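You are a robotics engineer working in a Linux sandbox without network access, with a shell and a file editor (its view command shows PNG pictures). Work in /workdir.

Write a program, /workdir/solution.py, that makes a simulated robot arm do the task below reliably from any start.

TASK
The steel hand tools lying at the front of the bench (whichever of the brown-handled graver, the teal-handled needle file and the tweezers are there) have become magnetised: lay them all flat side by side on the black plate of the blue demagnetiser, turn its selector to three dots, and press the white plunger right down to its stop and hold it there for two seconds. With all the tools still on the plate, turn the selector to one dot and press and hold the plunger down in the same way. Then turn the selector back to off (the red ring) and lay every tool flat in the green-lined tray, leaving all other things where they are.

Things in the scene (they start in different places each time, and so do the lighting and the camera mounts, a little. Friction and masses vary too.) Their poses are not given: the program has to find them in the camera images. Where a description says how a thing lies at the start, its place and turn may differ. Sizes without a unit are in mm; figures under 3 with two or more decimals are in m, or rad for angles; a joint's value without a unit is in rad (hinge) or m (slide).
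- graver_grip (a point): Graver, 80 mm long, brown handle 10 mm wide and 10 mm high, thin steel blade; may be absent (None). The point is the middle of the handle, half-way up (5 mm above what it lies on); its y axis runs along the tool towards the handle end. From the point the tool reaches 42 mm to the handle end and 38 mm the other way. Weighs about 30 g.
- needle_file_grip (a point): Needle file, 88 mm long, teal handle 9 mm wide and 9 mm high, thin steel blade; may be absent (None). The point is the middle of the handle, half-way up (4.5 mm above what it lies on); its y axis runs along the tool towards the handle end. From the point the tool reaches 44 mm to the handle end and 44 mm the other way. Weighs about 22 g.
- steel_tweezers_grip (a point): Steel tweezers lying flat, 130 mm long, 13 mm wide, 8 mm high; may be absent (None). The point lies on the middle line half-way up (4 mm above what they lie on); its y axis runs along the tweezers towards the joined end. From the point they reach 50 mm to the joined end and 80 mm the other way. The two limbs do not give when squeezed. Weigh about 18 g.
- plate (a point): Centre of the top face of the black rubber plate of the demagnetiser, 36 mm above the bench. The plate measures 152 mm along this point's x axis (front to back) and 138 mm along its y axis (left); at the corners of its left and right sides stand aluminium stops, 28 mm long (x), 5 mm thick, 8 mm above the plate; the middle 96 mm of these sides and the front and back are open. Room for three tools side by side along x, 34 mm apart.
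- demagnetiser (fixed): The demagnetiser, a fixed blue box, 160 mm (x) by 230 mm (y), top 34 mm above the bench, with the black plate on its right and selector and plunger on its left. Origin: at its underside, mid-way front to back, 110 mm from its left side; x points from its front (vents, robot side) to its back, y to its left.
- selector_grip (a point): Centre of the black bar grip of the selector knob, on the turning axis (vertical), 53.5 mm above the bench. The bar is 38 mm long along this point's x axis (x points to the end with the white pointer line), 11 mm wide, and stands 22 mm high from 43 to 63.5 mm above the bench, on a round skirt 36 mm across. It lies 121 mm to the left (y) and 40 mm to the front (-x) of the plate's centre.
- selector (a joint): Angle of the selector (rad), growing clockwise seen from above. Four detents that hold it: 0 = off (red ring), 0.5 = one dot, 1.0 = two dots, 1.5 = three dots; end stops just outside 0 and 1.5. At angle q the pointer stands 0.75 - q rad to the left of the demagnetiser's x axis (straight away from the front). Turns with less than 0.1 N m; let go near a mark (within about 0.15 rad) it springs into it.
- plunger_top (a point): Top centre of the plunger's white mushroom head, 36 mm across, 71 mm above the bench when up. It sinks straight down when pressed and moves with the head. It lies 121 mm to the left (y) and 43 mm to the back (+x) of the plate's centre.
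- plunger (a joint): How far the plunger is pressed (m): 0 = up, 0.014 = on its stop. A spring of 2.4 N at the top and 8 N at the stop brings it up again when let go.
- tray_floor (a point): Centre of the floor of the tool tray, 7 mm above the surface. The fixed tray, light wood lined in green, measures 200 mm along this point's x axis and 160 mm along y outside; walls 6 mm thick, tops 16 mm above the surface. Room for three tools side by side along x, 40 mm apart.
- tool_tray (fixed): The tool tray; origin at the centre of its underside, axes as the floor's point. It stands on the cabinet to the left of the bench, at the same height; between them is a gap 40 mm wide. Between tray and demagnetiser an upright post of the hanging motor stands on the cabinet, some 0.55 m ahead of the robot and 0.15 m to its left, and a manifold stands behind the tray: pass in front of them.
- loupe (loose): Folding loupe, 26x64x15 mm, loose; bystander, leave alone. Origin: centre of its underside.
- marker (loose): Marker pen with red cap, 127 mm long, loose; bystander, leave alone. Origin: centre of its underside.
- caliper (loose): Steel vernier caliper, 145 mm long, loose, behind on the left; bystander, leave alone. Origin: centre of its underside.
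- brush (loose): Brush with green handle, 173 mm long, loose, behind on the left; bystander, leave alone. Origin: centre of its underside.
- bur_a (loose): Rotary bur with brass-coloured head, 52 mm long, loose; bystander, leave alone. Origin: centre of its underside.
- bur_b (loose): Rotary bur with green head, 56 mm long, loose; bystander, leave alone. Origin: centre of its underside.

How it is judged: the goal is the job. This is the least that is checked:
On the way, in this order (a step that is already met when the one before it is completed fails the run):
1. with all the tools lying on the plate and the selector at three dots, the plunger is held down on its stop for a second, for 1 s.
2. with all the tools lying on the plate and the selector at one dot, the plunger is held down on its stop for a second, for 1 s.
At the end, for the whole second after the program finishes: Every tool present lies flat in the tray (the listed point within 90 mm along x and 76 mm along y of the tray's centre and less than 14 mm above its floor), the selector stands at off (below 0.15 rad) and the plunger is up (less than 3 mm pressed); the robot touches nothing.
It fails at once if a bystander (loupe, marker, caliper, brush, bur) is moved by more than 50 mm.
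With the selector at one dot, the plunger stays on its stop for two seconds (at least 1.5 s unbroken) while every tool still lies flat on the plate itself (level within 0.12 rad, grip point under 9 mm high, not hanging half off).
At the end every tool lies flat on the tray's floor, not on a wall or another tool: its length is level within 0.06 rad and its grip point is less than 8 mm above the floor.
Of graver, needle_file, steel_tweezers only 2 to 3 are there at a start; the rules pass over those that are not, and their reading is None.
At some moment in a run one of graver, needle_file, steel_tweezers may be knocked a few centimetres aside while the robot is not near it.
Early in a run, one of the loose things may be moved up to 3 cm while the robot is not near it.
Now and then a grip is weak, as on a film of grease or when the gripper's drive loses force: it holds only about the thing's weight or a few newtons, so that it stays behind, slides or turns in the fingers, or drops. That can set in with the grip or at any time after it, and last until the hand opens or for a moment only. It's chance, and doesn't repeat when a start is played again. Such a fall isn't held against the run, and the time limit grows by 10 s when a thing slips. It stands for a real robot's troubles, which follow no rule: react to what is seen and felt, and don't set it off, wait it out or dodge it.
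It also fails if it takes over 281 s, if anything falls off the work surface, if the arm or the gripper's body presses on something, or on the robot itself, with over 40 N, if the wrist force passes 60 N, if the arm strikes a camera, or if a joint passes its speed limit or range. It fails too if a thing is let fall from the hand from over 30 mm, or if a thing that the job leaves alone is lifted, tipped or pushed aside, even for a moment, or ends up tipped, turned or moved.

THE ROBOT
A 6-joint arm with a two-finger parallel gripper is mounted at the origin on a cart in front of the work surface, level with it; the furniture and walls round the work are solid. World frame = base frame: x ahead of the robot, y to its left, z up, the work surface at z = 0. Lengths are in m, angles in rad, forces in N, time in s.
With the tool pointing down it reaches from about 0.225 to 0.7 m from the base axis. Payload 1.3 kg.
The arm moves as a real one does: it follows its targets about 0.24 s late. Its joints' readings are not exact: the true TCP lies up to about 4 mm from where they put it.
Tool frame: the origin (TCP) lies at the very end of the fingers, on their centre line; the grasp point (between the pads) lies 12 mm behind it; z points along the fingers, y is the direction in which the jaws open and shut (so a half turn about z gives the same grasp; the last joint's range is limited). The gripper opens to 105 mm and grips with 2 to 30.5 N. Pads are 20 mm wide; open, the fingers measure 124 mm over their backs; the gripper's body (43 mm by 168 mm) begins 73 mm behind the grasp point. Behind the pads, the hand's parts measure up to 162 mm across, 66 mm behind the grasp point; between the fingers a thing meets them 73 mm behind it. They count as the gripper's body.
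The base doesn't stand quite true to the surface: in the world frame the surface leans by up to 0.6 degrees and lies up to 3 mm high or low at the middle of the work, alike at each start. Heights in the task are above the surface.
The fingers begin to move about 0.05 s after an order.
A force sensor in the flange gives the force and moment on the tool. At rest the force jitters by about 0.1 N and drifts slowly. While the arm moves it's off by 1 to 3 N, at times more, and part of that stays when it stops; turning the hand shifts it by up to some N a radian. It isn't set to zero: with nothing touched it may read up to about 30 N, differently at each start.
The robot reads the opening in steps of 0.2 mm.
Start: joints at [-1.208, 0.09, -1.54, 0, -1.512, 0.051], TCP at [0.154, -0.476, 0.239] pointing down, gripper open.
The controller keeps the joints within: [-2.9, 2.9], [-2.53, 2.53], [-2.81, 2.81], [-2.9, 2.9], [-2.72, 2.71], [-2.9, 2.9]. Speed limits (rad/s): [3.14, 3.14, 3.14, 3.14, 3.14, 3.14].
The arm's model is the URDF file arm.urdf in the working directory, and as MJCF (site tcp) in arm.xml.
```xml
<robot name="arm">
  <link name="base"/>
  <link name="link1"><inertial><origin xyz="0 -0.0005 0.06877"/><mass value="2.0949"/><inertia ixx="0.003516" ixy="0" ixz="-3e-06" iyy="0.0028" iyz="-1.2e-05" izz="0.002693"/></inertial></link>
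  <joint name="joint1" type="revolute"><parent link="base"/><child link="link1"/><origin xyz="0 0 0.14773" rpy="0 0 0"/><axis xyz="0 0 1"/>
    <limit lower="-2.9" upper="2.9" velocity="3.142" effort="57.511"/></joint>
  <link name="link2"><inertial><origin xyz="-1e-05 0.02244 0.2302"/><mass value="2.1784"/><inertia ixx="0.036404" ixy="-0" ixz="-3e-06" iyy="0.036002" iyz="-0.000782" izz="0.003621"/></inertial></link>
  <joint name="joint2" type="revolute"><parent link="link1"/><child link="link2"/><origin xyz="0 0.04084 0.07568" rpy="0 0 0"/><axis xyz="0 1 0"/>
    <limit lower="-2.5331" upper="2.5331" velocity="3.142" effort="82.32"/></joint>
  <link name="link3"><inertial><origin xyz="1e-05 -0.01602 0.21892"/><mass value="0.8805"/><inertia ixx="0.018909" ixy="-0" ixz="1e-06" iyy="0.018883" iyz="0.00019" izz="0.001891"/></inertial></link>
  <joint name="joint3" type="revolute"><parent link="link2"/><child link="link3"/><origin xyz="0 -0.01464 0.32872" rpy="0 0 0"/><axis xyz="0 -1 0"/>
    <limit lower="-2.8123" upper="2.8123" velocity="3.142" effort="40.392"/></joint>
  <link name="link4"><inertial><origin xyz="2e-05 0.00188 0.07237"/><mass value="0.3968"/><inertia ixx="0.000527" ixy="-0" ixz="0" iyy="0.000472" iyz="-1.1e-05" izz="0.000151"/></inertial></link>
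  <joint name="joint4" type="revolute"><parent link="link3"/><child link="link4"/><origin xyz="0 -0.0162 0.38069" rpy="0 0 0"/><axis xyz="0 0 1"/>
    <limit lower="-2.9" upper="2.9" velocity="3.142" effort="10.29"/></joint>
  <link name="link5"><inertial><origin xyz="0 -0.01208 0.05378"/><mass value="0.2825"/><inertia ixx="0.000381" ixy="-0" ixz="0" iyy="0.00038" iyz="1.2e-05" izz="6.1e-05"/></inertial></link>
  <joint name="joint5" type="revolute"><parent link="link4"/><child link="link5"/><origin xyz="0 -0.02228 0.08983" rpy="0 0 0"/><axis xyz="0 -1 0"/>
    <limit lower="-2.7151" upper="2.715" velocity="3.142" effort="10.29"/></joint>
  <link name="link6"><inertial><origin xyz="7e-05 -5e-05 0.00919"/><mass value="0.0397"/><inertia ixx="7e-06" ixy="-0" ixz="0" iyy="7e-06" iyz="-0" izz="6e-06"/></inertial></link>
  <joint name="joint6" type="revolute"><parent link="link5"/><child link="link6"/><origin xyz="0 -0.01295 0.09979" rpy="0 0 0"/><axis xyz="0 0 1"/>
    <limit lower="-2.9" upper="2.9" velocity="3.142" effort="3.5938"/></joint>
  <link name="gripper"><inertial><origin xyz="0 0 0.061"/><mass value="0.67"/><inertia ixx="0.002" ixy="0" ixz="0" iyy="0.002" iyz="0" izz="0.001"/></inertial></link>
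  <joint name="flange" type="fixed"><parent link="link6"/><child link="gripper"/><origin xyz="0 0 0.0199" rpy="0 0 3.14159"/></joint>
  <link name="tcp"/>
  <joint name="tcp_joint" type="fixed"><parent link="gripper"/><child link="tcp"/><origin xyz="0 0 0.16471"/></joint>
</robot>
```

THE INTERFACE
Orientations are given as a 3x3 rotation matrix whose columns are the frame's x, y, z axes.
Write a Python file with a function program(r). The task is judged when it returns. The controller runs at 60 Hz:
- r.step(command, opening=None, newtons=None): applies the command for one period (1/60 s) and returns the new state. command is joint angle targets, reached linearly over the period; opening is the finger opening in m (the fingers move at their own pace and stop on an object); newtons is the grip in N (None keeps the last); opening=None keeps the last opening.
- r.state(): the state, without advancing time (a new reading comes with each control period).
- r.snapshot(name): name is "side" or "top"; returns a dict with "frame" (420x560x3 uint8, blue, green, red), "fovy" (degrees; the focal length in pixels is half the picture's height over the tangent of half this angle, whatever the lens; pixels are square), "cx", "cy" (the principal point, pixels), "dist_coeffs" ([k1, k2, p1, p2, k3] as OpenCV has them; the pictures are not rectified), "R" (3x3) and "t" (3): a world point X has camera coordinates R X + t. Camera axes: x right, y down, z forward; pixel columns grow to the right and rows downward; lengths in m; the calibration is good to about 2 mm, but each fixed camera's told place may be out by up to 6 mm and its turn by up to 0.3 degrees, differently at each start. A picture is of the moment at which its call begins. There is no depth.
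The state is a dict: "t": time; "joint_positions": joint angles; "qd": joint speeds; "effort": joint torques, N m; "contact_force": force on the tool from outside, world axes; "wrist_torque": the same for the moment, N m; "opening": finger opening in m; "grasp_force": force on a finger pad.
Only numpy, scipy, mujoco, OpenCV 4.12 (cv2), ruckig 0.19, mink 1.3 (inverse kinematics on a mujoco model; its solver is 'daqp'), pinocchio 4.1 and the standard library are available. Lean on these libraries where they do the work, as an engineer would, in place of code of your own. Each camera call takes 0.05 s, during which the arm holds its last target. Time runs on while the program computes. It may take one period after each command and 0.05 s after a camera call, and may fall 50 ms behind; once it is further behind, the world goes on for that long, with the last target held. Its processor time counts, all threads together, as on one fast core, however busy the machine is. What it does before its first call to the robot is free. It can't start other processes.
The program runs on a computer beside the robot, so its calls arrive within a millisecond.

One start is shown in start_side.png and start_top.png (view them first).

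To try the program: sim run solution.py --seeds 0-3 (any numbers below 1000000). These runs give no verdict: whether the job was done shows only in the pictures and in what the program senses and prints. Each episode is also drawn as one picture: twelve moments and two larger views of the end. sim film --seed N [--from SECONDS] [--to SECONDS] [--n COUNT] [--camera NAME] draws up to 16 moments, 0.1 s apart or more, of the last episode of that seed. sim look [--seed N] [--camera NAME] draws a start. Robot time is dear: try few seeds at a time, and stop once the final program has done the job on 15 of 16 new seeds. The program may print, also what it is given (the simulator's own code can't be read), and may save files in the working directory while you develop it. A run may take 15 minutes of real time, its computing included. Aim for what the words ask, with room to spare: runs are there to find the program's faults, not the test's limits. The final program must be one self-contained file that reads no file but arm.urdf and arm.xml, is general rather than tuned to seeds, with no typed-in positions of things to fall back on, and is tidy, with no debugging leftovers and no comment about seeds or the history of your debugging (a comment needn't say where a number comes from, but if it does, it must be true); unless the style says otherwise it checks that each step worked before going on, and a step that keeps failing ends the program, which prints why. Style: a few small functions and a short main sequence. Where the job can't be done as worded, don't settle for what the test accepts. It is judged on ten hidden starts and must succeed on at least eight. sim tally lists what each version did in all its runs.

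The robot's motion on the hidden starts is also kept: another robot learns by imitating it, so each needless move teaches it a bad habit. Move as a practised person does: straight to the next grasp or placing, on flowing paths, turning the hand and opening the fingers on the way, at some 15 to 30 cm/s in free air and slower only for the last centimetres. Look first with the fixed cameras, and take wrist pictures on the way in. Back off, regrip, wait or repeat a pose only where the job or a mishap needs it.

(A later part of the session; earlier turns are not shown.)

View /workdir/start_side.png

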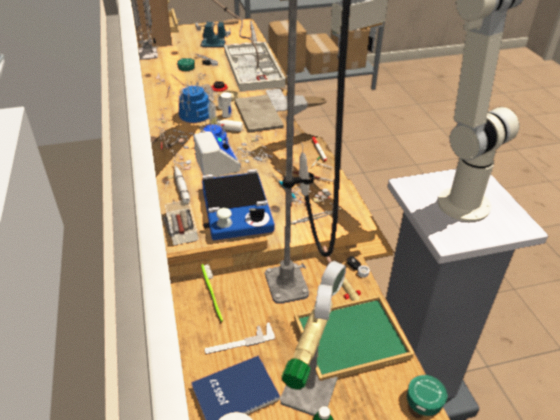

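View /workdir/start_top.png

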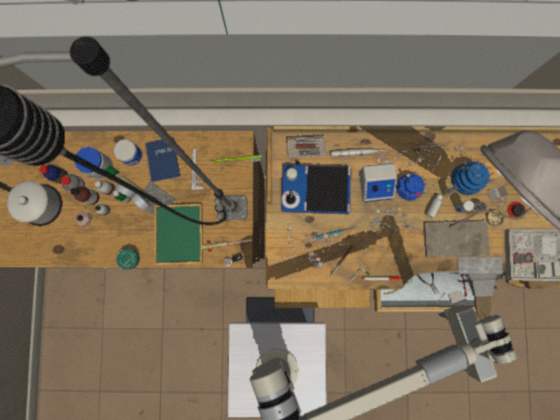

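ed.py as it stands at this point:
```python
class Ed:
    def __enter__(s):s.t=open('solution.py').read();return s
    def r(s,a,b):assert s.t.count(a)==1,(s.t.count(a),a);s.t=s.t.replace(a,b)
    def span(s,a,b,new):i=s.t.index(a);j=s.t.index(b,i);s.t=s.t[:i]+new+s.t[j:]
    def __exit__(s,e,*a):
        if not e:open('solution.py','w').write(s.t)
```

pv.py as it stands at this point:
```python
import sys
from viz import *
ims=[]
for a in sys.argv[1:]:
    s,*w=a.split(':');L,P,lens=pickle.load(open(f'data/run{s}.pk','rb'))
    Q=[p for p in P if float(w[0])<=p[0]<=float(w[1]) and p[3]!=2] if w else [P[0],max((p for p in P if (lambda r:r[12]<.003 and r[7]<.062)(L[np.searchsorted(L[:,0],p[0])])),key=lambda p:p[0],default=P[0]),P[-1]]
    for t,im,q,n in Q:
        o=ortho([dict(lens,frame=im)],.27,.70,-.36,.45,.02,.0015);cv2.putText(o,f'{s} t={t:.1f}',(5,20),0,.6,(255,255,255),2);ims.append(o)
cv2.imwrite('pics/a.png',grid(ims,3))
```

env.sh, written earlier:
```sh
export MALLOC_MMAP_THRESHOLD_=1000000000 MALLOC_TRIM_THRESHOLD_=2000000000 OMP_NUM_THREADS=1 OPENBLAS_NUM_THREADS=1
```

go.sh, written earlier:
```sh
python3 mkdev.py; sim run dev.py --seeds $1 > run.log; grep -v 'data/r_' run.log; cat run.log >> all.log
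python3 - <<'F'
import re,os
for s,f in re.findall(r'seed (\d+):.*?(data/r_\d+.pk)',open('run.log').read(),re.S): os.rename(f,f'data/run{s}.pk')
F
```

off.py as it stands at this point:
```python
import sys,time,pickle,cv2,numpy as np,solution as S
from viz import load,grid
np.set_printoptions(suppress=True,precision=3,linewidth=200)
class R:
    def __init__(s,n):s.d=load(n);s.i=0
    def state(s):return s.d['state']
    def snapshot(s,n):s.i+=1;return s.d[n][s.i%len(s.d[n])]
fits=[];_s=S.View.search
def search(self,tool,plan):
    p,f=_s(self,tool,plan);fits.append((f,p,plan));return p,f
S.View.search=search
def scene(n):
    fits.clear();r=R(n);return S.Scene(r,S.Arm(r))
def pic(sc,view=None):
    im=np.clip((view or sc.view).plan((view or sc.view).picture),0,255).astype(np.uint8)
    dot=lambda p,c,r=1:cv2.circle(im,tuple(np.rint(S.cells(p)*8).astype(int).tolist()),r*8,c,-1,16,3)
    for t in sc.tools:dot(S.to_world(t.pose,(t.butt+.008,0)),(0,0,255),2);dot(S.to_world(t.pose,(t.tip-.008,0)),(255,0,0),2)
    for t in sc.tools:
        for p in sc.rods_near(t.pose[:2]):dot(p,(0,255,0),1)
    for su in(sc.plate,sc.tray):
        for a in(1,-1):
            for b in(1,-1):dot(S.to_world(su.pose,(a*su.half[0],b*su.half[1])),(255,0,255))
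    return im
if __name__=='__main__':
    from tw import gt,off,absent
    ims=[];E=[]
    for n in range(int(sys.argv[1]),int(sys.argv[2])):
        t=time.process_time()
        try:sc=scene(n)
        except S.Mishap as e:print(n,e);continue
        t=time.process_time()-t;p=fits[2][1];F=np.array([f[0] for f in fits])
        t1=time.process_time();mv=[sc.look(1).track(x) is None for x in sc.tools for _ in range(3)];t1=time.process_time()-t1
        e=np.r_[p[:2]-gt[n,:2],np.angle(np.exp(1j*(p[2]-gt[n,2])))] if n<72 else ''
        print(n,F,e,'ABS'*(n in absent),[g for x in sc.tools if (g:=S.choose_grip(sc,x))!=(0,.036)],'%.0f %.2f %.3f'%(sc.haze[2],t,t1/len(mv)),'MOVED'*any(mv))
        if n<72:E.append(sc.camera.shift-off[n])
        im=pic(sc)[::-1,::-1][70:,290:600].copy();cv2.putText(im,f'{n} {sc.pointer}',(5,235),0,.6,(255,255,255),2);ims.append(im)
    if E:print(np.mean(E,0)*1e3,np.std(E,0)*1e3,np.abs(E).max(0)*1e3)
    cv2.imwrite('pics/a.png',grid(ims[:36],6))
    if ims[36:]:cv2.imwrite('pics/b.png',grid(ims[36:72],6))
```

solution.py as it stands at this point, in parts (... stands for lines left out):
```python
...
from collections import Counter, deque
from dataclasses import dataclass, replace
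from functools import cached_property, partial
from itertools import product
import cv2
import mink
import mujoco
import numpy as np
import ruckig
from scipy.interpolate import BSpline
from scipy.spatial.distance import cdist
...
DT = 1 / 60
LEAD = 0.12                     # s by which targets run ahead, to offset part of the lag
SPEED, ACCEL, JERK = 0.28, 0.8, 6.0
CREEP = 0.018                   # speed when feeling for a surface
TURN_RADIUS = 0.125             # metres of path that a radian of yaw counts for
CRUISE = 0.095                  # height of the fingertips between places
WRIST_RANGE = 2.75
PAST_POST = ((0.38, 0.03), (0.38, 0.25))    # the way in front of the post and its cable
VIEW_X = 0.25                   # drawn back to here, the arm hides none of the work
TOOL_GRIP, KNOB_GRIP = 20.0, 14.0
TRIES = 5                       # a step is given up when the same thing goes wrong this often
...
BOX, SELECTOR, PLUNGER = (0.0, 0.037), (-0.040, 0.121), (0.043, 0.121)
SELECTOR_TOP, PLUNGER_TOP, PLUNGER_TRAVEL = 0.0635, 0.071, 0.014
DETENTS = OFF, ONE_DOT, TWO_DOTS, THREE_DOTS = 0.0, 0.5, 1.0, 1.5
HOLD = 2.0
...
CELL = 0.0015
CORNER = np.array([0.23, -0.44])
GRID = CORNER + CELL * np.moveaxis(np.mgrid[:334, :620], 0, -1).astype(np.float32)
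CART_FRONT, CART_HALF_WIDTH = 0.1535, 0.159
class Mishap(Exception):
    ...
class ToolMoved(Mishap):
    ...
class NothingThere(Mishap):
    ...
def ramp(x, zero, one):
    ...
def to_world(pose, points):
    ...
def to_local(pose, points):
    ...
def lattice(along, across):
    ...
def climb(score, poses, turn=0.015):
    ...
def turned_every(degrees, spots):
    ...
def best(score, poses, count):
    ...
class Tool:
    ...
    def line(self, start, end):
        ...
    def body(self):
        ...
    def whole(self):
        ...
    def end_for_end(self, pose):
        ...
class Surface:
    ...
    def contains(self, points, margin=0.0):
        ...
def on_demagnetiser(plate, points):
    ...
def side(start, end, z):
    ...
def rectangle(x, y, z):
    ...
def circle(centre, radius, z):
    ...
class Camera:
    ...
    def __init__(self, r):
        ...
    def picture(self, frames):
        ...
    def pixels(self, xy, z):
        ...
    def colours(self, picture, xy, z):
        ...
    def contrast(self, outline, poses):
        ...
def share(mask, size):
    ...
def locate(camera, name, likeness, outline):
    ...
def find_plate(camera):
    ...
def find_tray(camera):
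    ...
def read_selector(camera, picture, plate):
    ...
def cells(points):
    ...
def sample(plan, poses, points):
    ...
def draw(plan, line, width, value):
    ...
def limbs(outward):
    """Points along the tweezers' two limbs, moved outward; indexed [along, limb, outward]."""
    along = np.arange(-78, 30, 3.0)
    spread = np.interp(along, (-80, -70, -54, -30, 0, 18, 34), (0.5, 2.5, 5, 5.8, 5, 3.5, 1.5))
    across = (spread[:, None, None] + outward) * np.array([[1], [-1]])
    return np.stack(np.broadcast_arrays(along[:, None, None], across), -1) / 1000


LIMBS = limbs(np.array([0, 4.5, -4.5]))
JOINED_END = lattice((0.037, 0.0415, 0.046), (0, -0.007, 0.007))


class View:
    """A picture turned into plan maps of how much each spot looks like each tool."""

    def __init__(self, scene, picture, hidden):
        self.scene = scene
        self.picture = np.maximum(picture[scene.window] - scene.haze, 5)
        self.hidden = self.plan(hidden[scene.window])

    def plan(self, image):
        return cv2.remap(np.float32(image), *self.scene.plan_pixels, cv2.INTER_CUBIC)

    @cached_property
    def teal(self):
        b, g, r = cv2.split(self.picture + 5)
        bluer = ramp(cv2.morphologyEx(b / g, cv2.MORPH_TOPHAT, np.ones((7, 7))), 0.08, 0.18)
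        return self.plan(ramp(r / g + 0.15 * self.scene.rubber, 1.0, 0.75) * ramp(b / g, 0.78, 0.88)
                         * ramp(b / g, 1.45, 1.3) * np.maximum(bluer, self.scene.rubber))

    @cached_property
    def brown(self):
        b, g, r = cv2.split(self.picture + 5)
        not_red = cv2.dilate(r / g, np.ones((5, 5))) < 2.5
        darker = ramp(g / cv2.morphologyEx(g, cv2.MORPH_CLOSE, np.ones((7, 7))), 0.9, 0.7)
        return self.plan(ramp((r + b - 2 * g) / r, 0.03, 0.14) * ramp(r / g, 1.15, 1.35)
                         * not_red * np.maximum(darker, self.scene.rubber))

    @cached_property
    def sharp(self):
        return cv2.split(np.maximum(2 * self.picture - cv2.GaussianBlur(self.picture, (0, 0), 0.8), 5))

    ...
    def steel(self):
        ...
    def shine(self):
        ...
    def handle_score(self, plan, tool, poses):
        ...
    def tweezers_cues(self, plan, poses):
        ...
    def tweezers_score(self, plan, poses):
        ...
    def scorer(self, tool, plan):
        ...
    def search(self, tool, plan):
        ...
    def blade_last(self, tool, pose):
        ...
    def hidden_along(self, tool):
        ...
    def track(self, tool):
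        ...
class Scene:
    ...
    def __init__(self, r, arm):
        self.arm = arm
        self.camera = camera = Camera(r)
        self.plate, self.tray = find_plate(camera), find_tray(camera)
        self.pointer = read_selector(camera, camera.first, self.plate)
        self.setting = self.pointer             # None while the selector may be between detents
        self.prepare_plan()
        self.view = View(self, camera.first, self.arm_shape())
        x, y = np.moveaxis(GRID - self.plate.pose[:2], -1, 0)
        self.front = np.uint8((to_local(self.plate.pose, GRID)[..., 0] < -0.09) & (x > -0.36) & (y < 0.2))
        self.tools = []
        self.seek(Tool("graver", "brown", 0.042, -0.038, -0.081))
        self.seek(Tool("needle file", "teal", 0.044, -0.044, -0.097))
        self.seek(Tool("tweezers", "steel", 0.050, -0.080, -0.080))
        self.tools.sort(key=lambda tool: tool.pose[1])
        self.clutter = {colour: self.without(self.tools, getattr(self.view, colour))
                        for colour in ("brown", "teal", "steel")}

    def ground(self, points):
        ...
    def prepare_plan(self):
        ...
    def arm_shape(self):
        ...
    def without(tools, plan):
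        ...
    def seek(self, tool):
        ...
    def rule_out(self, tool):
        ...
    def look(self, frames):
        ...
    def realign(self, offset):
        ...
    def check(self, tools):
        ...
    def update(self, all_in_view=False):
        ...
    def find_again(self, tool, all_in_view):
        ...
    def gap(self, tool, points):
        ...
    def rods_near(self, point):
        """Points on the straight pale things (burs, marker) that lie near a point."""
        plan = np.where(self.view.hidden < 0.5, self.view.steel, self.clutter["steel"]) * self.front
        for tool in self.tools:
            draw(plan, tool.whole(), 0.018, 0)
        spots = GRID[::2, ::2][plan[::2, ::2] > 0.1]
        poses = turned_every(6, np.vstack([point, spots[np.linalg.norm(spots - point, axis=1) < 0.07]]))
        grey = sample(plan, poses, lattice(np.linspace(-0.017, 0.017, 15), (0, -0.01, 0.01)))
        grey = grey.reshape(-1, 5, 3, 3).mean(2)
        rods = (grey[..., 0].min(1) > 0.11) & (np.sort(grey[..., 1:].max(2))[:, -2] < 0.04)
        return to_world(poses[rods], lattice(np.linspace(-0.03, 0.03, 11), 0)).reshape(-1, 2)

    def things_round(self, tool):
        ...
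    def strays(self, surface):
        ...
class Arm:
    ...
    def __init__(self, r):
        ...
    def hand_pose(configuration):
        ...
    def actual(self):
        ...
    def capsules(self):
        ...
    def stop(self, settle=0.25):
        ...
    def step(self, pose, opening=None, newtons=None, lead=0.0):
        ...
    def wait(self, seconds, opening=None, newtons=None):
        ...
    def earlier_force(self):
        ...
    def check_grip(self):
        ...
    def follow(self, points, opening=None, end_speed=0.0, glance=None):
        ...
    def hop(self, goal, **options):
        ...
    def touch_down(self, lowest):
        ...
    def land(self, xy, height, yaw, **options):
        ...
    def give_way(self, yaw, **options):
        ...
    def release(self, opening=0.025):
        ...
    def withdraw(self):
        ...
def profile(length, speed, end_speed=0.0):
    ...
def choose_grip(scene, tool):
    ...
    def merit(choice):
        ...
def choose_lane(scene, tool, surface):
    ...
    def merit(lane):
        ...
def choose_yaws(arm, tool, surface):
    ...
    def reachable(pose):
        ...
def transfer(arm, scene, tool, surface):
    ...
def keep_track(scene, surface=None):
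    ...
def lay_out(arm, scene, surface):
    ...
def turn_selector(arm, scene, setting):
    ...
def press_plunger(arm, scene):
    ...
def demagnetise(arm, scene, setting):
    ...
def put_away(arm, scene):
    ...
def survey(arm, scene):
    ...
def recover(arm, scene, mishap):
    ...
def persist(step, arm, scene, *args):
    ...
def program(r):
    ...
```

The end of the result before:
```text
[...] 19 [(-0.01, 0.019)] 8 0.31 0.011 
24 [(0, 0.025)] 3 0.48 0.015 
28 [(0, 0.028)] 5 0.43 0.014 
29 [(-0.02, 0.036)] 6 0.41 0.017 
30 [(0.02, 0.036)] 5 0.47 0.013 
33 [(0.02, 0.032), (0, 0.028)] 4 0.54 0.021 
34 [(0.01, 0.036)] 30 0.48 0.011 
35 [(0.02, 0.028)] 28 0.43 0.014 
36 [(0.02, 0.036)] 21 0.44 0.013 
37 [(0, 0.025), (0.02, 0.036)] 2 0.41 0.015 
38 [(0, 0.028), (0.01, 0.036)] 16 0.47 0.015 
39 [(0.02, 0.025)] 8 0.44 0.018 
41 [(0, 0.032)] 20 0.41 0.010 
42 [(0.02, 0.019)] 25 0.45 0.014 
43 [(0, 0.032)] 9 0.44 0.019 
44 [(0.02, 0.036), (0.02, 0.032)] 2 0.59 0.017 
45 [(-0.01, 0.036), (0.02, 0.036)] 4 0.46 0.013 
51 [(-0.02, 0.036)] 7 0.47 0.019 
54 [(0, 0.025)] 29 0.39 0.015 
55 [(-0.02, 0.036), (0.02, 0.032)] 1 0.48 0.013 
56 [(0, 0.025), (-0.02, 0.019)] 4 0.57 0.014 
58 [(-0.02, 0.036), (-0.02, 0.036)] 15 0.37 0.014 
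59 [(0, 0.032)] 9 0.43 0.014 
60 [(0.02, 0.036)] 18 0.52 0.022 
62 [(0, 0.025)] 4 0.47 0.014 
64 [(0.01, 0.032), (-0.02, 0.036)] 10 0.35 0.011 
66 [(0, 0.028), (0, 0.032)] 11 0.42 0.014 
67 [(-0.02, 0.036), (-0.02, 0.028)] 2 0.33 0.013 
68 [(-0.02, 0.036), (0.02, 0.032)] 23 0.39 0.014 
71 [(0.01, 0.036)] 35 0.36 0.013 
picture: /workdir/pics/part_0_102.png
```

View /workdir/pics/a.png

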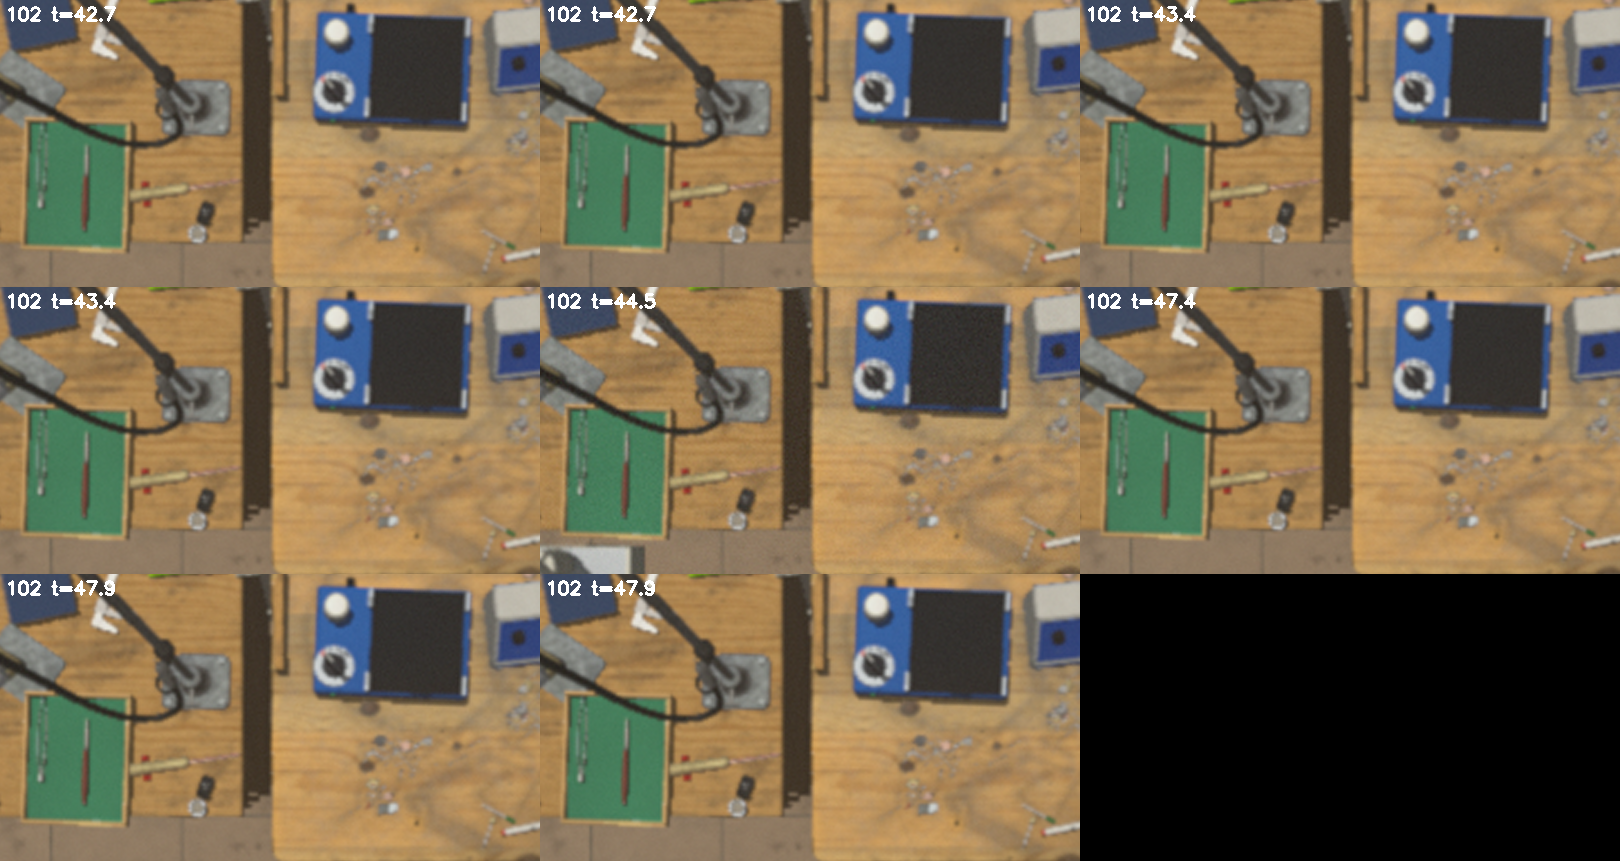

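```bash
cd /workdir; . ./env.sh; python3 - <<'E' && python3 off.py 0 72 | egrep '\[\(|MOVED|cannot'| sed 's/\[[^(]*\[(/[(/'
from ed import Ed
with Ed() as e:
    e.r('''    @cached_property
    def sharp''','''    @cached_property
    def red(self):
        b, g, r = cv2.split(self.picture + 5)
        return self.plan(ramp((r + b - 2 * g) / r, 0.05, 0.2) * ramp(r / g, 1.3, 1.6))

    @cached_property
    def sharp''')
    e.span('''        """Points on the straight pale''',"        grey = sample(plan, poses, lattice(np.linspace(-0.017",'''        """Points on the marker and the burs: straight pale things close to the marker's red ends."""
        plan, red = (np.where(self.view.hidden < 0.5, getattr(self.view, colour), self.clutter[colour])
                     * self.front for colour in ("steel", "red"))
        for tool, marks in product(self.tools, (plan, red)):
            draw(marks, tool.whole(), 0.018, 0)
        spots = GRID[::2, ::2][plan[::2, ::2] > 0.1]
        near = (np.linalg.norm(spots - point, axis=1) < 0.07) & (cdist(spots, GRID[red > 0.5]) < 0.08).any(1)
        poses = turned_every(6, np.vstack([point, spots[near]]))
''')
    e.r('("brown", "teal", "steel")}','("brown", "teal", "steel", "red")}')
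E
python3 - <<'E'
from off import *
ims=[]
for n in (1,3,14,15,19,20,23,26,28,31,32,35,39,43,48,51,52,53,55,61,63,65,69,71):
    sc=scene(n);im=np.clip(sc.view.plan(sc.view.picture),0,255).astype(np.uint8)
    for x in np.arange(.28,.5,.07):
      for y in np.arange(-.38,-.05,.07):
        for p in sc.rods_near(np.array([x,y])):j,i=np.rint(S.cells(p)).astype(int);im[i,j]=(255,0,255)
    ims.append(im[::-1,::-1][130:,320:].copy())
cv2.imwrite('pics/a.png',grid(ims,6))
E
```

View /workdir/pics/a.png

```text
3 [(-0.01, 0.036)] 7 0.68 0.021 
4 [(0.01, 0.036), (0, 0.025)] 7 0.68 0.015 
10 [(0, 0.022), (0, 0.032)] 14 0.52 0.011 
11 [(0.02, 0.036)] 4 0.55 0.013 
14 [(0.02, 0.036)] 5 0.50 0.016 
36 [(0.02, 0.036)] 21 0.63 0.015 
37 [(0, 0.025)] 2 0.96 0.015 
41 [(0, 0.032)] 20 0.72 0.013 
43 [(0, 0.032)] 9 0.70 0.013 
45 [(-0.01, 0.036), (0.02, 0.036)] 4 0.53 0.015 
54 [(0, 0.028)] 29 0.56 0.015 
56 [(0, 0.025)] 4 0.43 0.012 
59 [(0, 0.032)] 9 0.39 0.012 
60 [(0.02, 0.036)] 18 0.34 0.015 
64 [(0.02, 0.036)] 10 0.42 0.014
```

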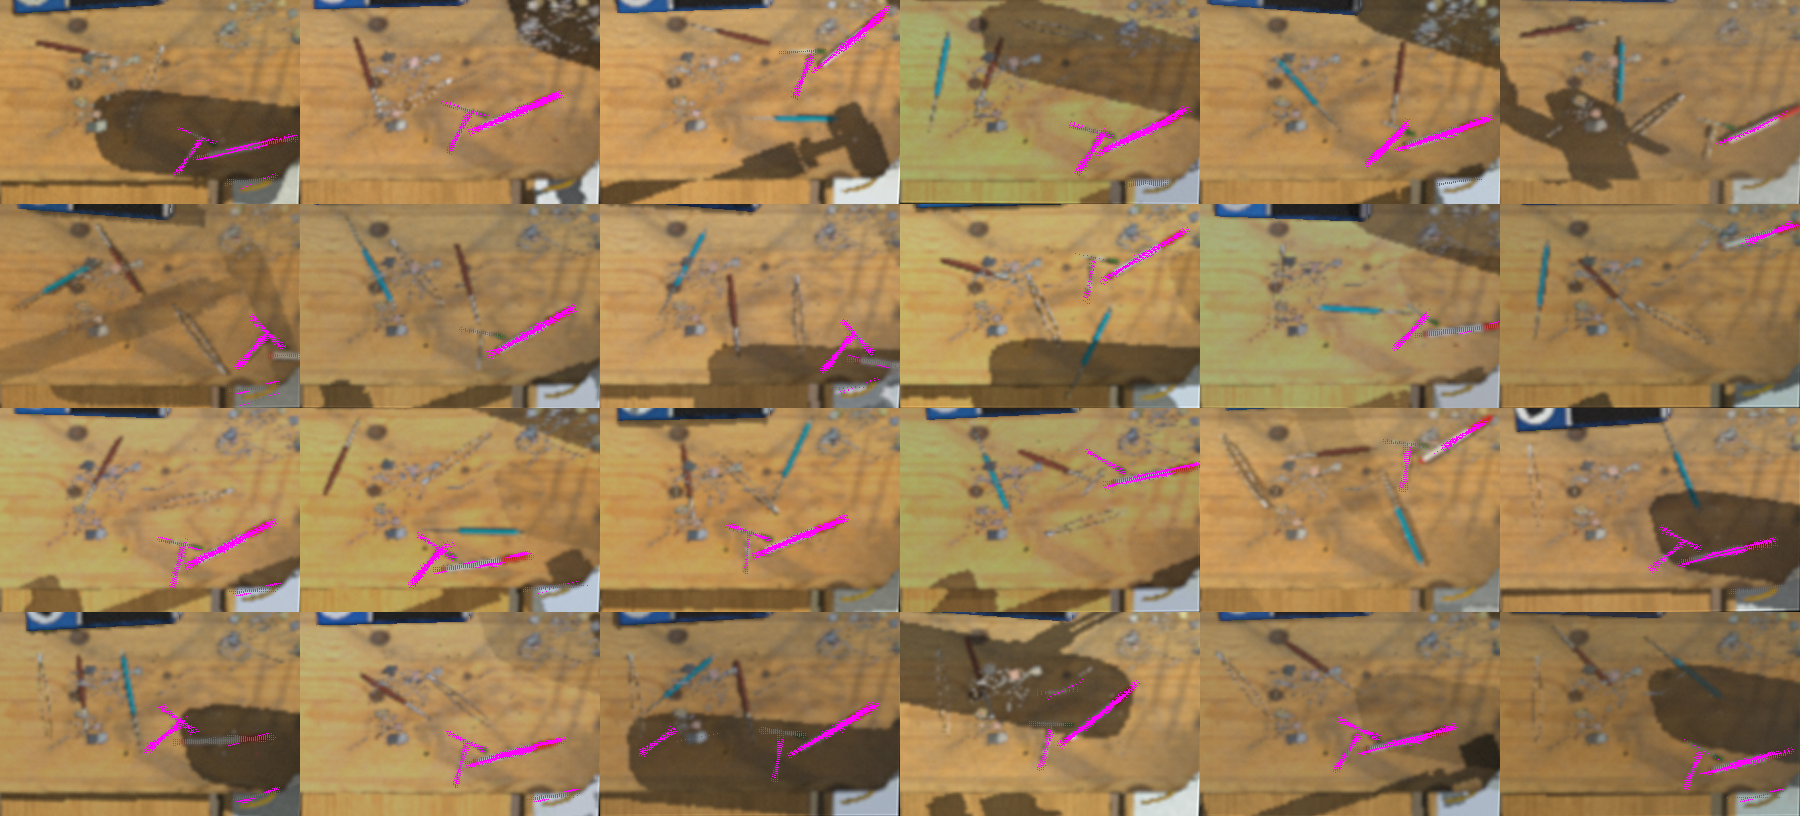

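```bash
cd /workdir; . ./env.sh; sed -i 's/GRID\[red > 0.5\]/GRID[red > 0.8]/' solution.py; python3 off.py 0 72 | egrep '\[\(|MOVED|cannot'| sed 's/\[[^(]*\[(/[(/'; sh go.sh 102-107; python3 pv.py 102 103 104 105 106 107
```

View /workdir/pics/a.png

```text
3 [(-0.01, 0.036)] 7 0.43 0.014 
4 [(0, 0.025)] 7 0.45 0.014 
10 [(0, 0.022), (0, 0.032)] 14 0.52 0.014 
11 [(0.02, 0.036)] 4 0.55 0.015 
14 [(0.02, 0.036)] 5 0.78 0.017 
36 [(0.02, 0.036)] 21 0.69 0.012 
37 [(0, 0.025)] 2 0.58 0.014 
41 [(0, 0.032)] 20 0.61 0.019 
43 [(0, 0.032)] 9 0.69 0.014 
45 [(-0.01, 0.036), (0.02, 0.036)] 4 0.48 0.016 
54 [(0, 0.028)] 29 0.48 0.015 
56 [(0, 0.025)] 4 0.50 0.013 
59 [(0, 0.032)] 9 0.43 0.013 
60 [(0.02, 0.036)] 18 0.36 0.014 
64 [(0.02, 0.036)] 10 0.37 0.012 
seed 102: ran (44.48 s, 0.54 s of it while the program computed)
  peaks (forces smoothed over 0.04 s; joint_speed as a share of its limit): {'wrist_N': 22.49, 'joint_speed': 0.53}
  printed:
      0.0 search tweezers [ 0.414  -0.1128  4.1775] 0.18 was None
    Found: graver, tweezers
      6.0 laid graver plate z=0.0400
      10.8 laid tweezers plate z=0.0395
      33.3 laid tweezers tray z=0.0054
      37.2 search tweezers [0.4308 0.3859 3.1031] 0.20 was [0.4001 0.3598 3.1053]
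      41.2 laid graver tray z=0.0056
    Done: the tools are demagnetised and lie in the tray; the selector is off.
seed 103: ran (69.13 s, 1.15 s of it while the program computed)
  peaks (forces smoothed over 0.04 s; joint_speed as a share of its limit): {'wrist_N': 22.29, 'joint_speed': 0.72}
  printed:
      0.0 search tweezers [ 0.4391 -0.1467  4.8034] -0.05 was None
    Found: needle file, tweezers
      6.7 laid needle file plate z=0.0402
    9.2 s: did not get hold of the tweezers
      10.9 search tweezers [ 0.2929 -0.2117  5.5015] -0.06 was [ 0.4362 -0.1395  4.8297]
    14.1 s: did not get hold of the tweezers
      15.5 search tweezers [ 0.2572 -0.344   4.7448] 0.02 was [ 0.2929 -0.2117  5.5015]
    18.2 s: did not get hold of the tweezers
      19.4 search tweezers [ 0.3404 -0.3698  1.6468] -0.07 was [ 0.2572 -0.344   4.7448]
      25.3 laid tweezers plate z=0.0394
      39.8 search tweezers [ 0.4483 -0.1741  4.817 ] 0.05 was [ 0.5862 -0.1411  3.1503]
    39.8 s: not every tool lies on the plate
      40.4 grip tweezers (0.02, 0.036)
      45.2 laid tweezers plate z=0.0499
      58.0 laid tweezers tray z=0.0053
      65.8 laid needle file tray z=0.0056
    Done: the tools are demagnetised and lie in the tray; the selector is off.
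seed 104: ran (46.48 s, 0.41 s of it while the program computed)
  peaks (forces smoothed over 0.04 s; joint_speed as a share of its limit): {'wrist_N': 21.22, 'joint_speed': 0.65}
  printed:
      0.0 search tweezers [ 0.367  -0.2515  5.2796] 0.14 was None
    Found: tweezers, graver
      6.8 laid tweezers plate z=0.0396
      11.4 laid graver plate z=0.0396
      14.3 realign [ 0.0004 -0.0025]
      34.8 laid graver tray z=0.0060
      39.5 search graver [ 0.433   0.3363 -0.0225] 0.50 was [0.3946 0.3607 3.1241]
      43.4 laid tweezers tray z=0.0058
    Done: the tools are demagnetised and lie in the tray; the selector is off.
seed 105: ran (56.54 s, 0.38 s of it while the program computed)
  peaks (forces smoothed over 0.04 s; joint_speed as a share of its limit): {'wrist_N': 22.2, 'joint_speed': 0.52}
  printed:
      0.0 search tweezers [ 0.3454 -0.2695  1.9086] 0.12 was None
    Found: tweezers, needle file, graver
      5.7 laid tweezers plate z=0.0398
      10.2 laid needle file plate z=0.0397
      15.1 laid graver plate z=0.0395
      18.3 realign [0.0008 0.0024]
      32.1 grip graver (0, 0.032)
      38.1 search needle file [ 0.4782 -0.1458  2.9258] 0.73 was [ 0.5864 -0.1786  3.0803]
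      38.1 laid graver tray z=0.0055
      45.6 laid needle file tray z=0.0059
      53.5 laid tweezers tray z=0.0058
    Done: the tools are demagnetised and lie in the tray; the selector is off.
seed 106: ran (45.11 s, 0.44 s of it while the program computed)
  peaks (forces smoothed over 0.04 s; joint_speed as a share of its limit): {'wrist_N': 21.37, 'joint_speed': 0.6}
  printed:
      0.0 search tweezers [ 0.3943 -0.2799  4.9667] 0.22 was None
    Found: tweezers, graver
      0.0 grip tweezers (0, 0.032)
      6.6 laid tweezers plate z=0.0400
      11.8 laid graver plate z=0.0398
      34.0 laid graver tray z=0.0058
      41.9 laid tweezers tray z=0.0059
    Done: the tools are demagnetised and lie in the tray; the selector is off.
seed 107: ran (58.02 s, 0.53 s of it while the program computed)
  peaks (forces smoothed over 0.04 s; joint_speed as a share of its limit): {'wrist_N': 22.26, 'joint_speed': 0.65}
  printed:
      0.0 search tweezers [ 0.4285 -0.1432  0.89  ] 0.18 was None
    Found: graver, tweezers, needle file
      5.7 laid graver plate z=0.0399
      11.2 laid tweezers plate z=0.0395
      16.7 laid needle file plate z=0.0395
      38.8 laid needle file tray z=0.0056
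      46.6 laid tweezers tray z=0.0056
      52.3 search needle file [0.4207 0.4055 6.1612] 0.80 was [0.4025 0.3764 2.9841]
      54.9 laid graver tray z=0.0059
    Done: the tools are demagnetised and lie in the tray; the selector is off.
seed 102 drawn, picture: /workdir/pics/film_94_102.png
seed 103 drawn, picture: /workdir/pics/film_94_103.png
seed 104 drawn, picture: /workdir/pics/film_94_104.png
seed 105 drawn, picture: /workdir/pics/film_94_105.png
seed 106 drawn, picture: /workdir/pics/film_94_106.png
seed 107 drawn, picture: /workdir/pics/film_94_107.png
6 run
```

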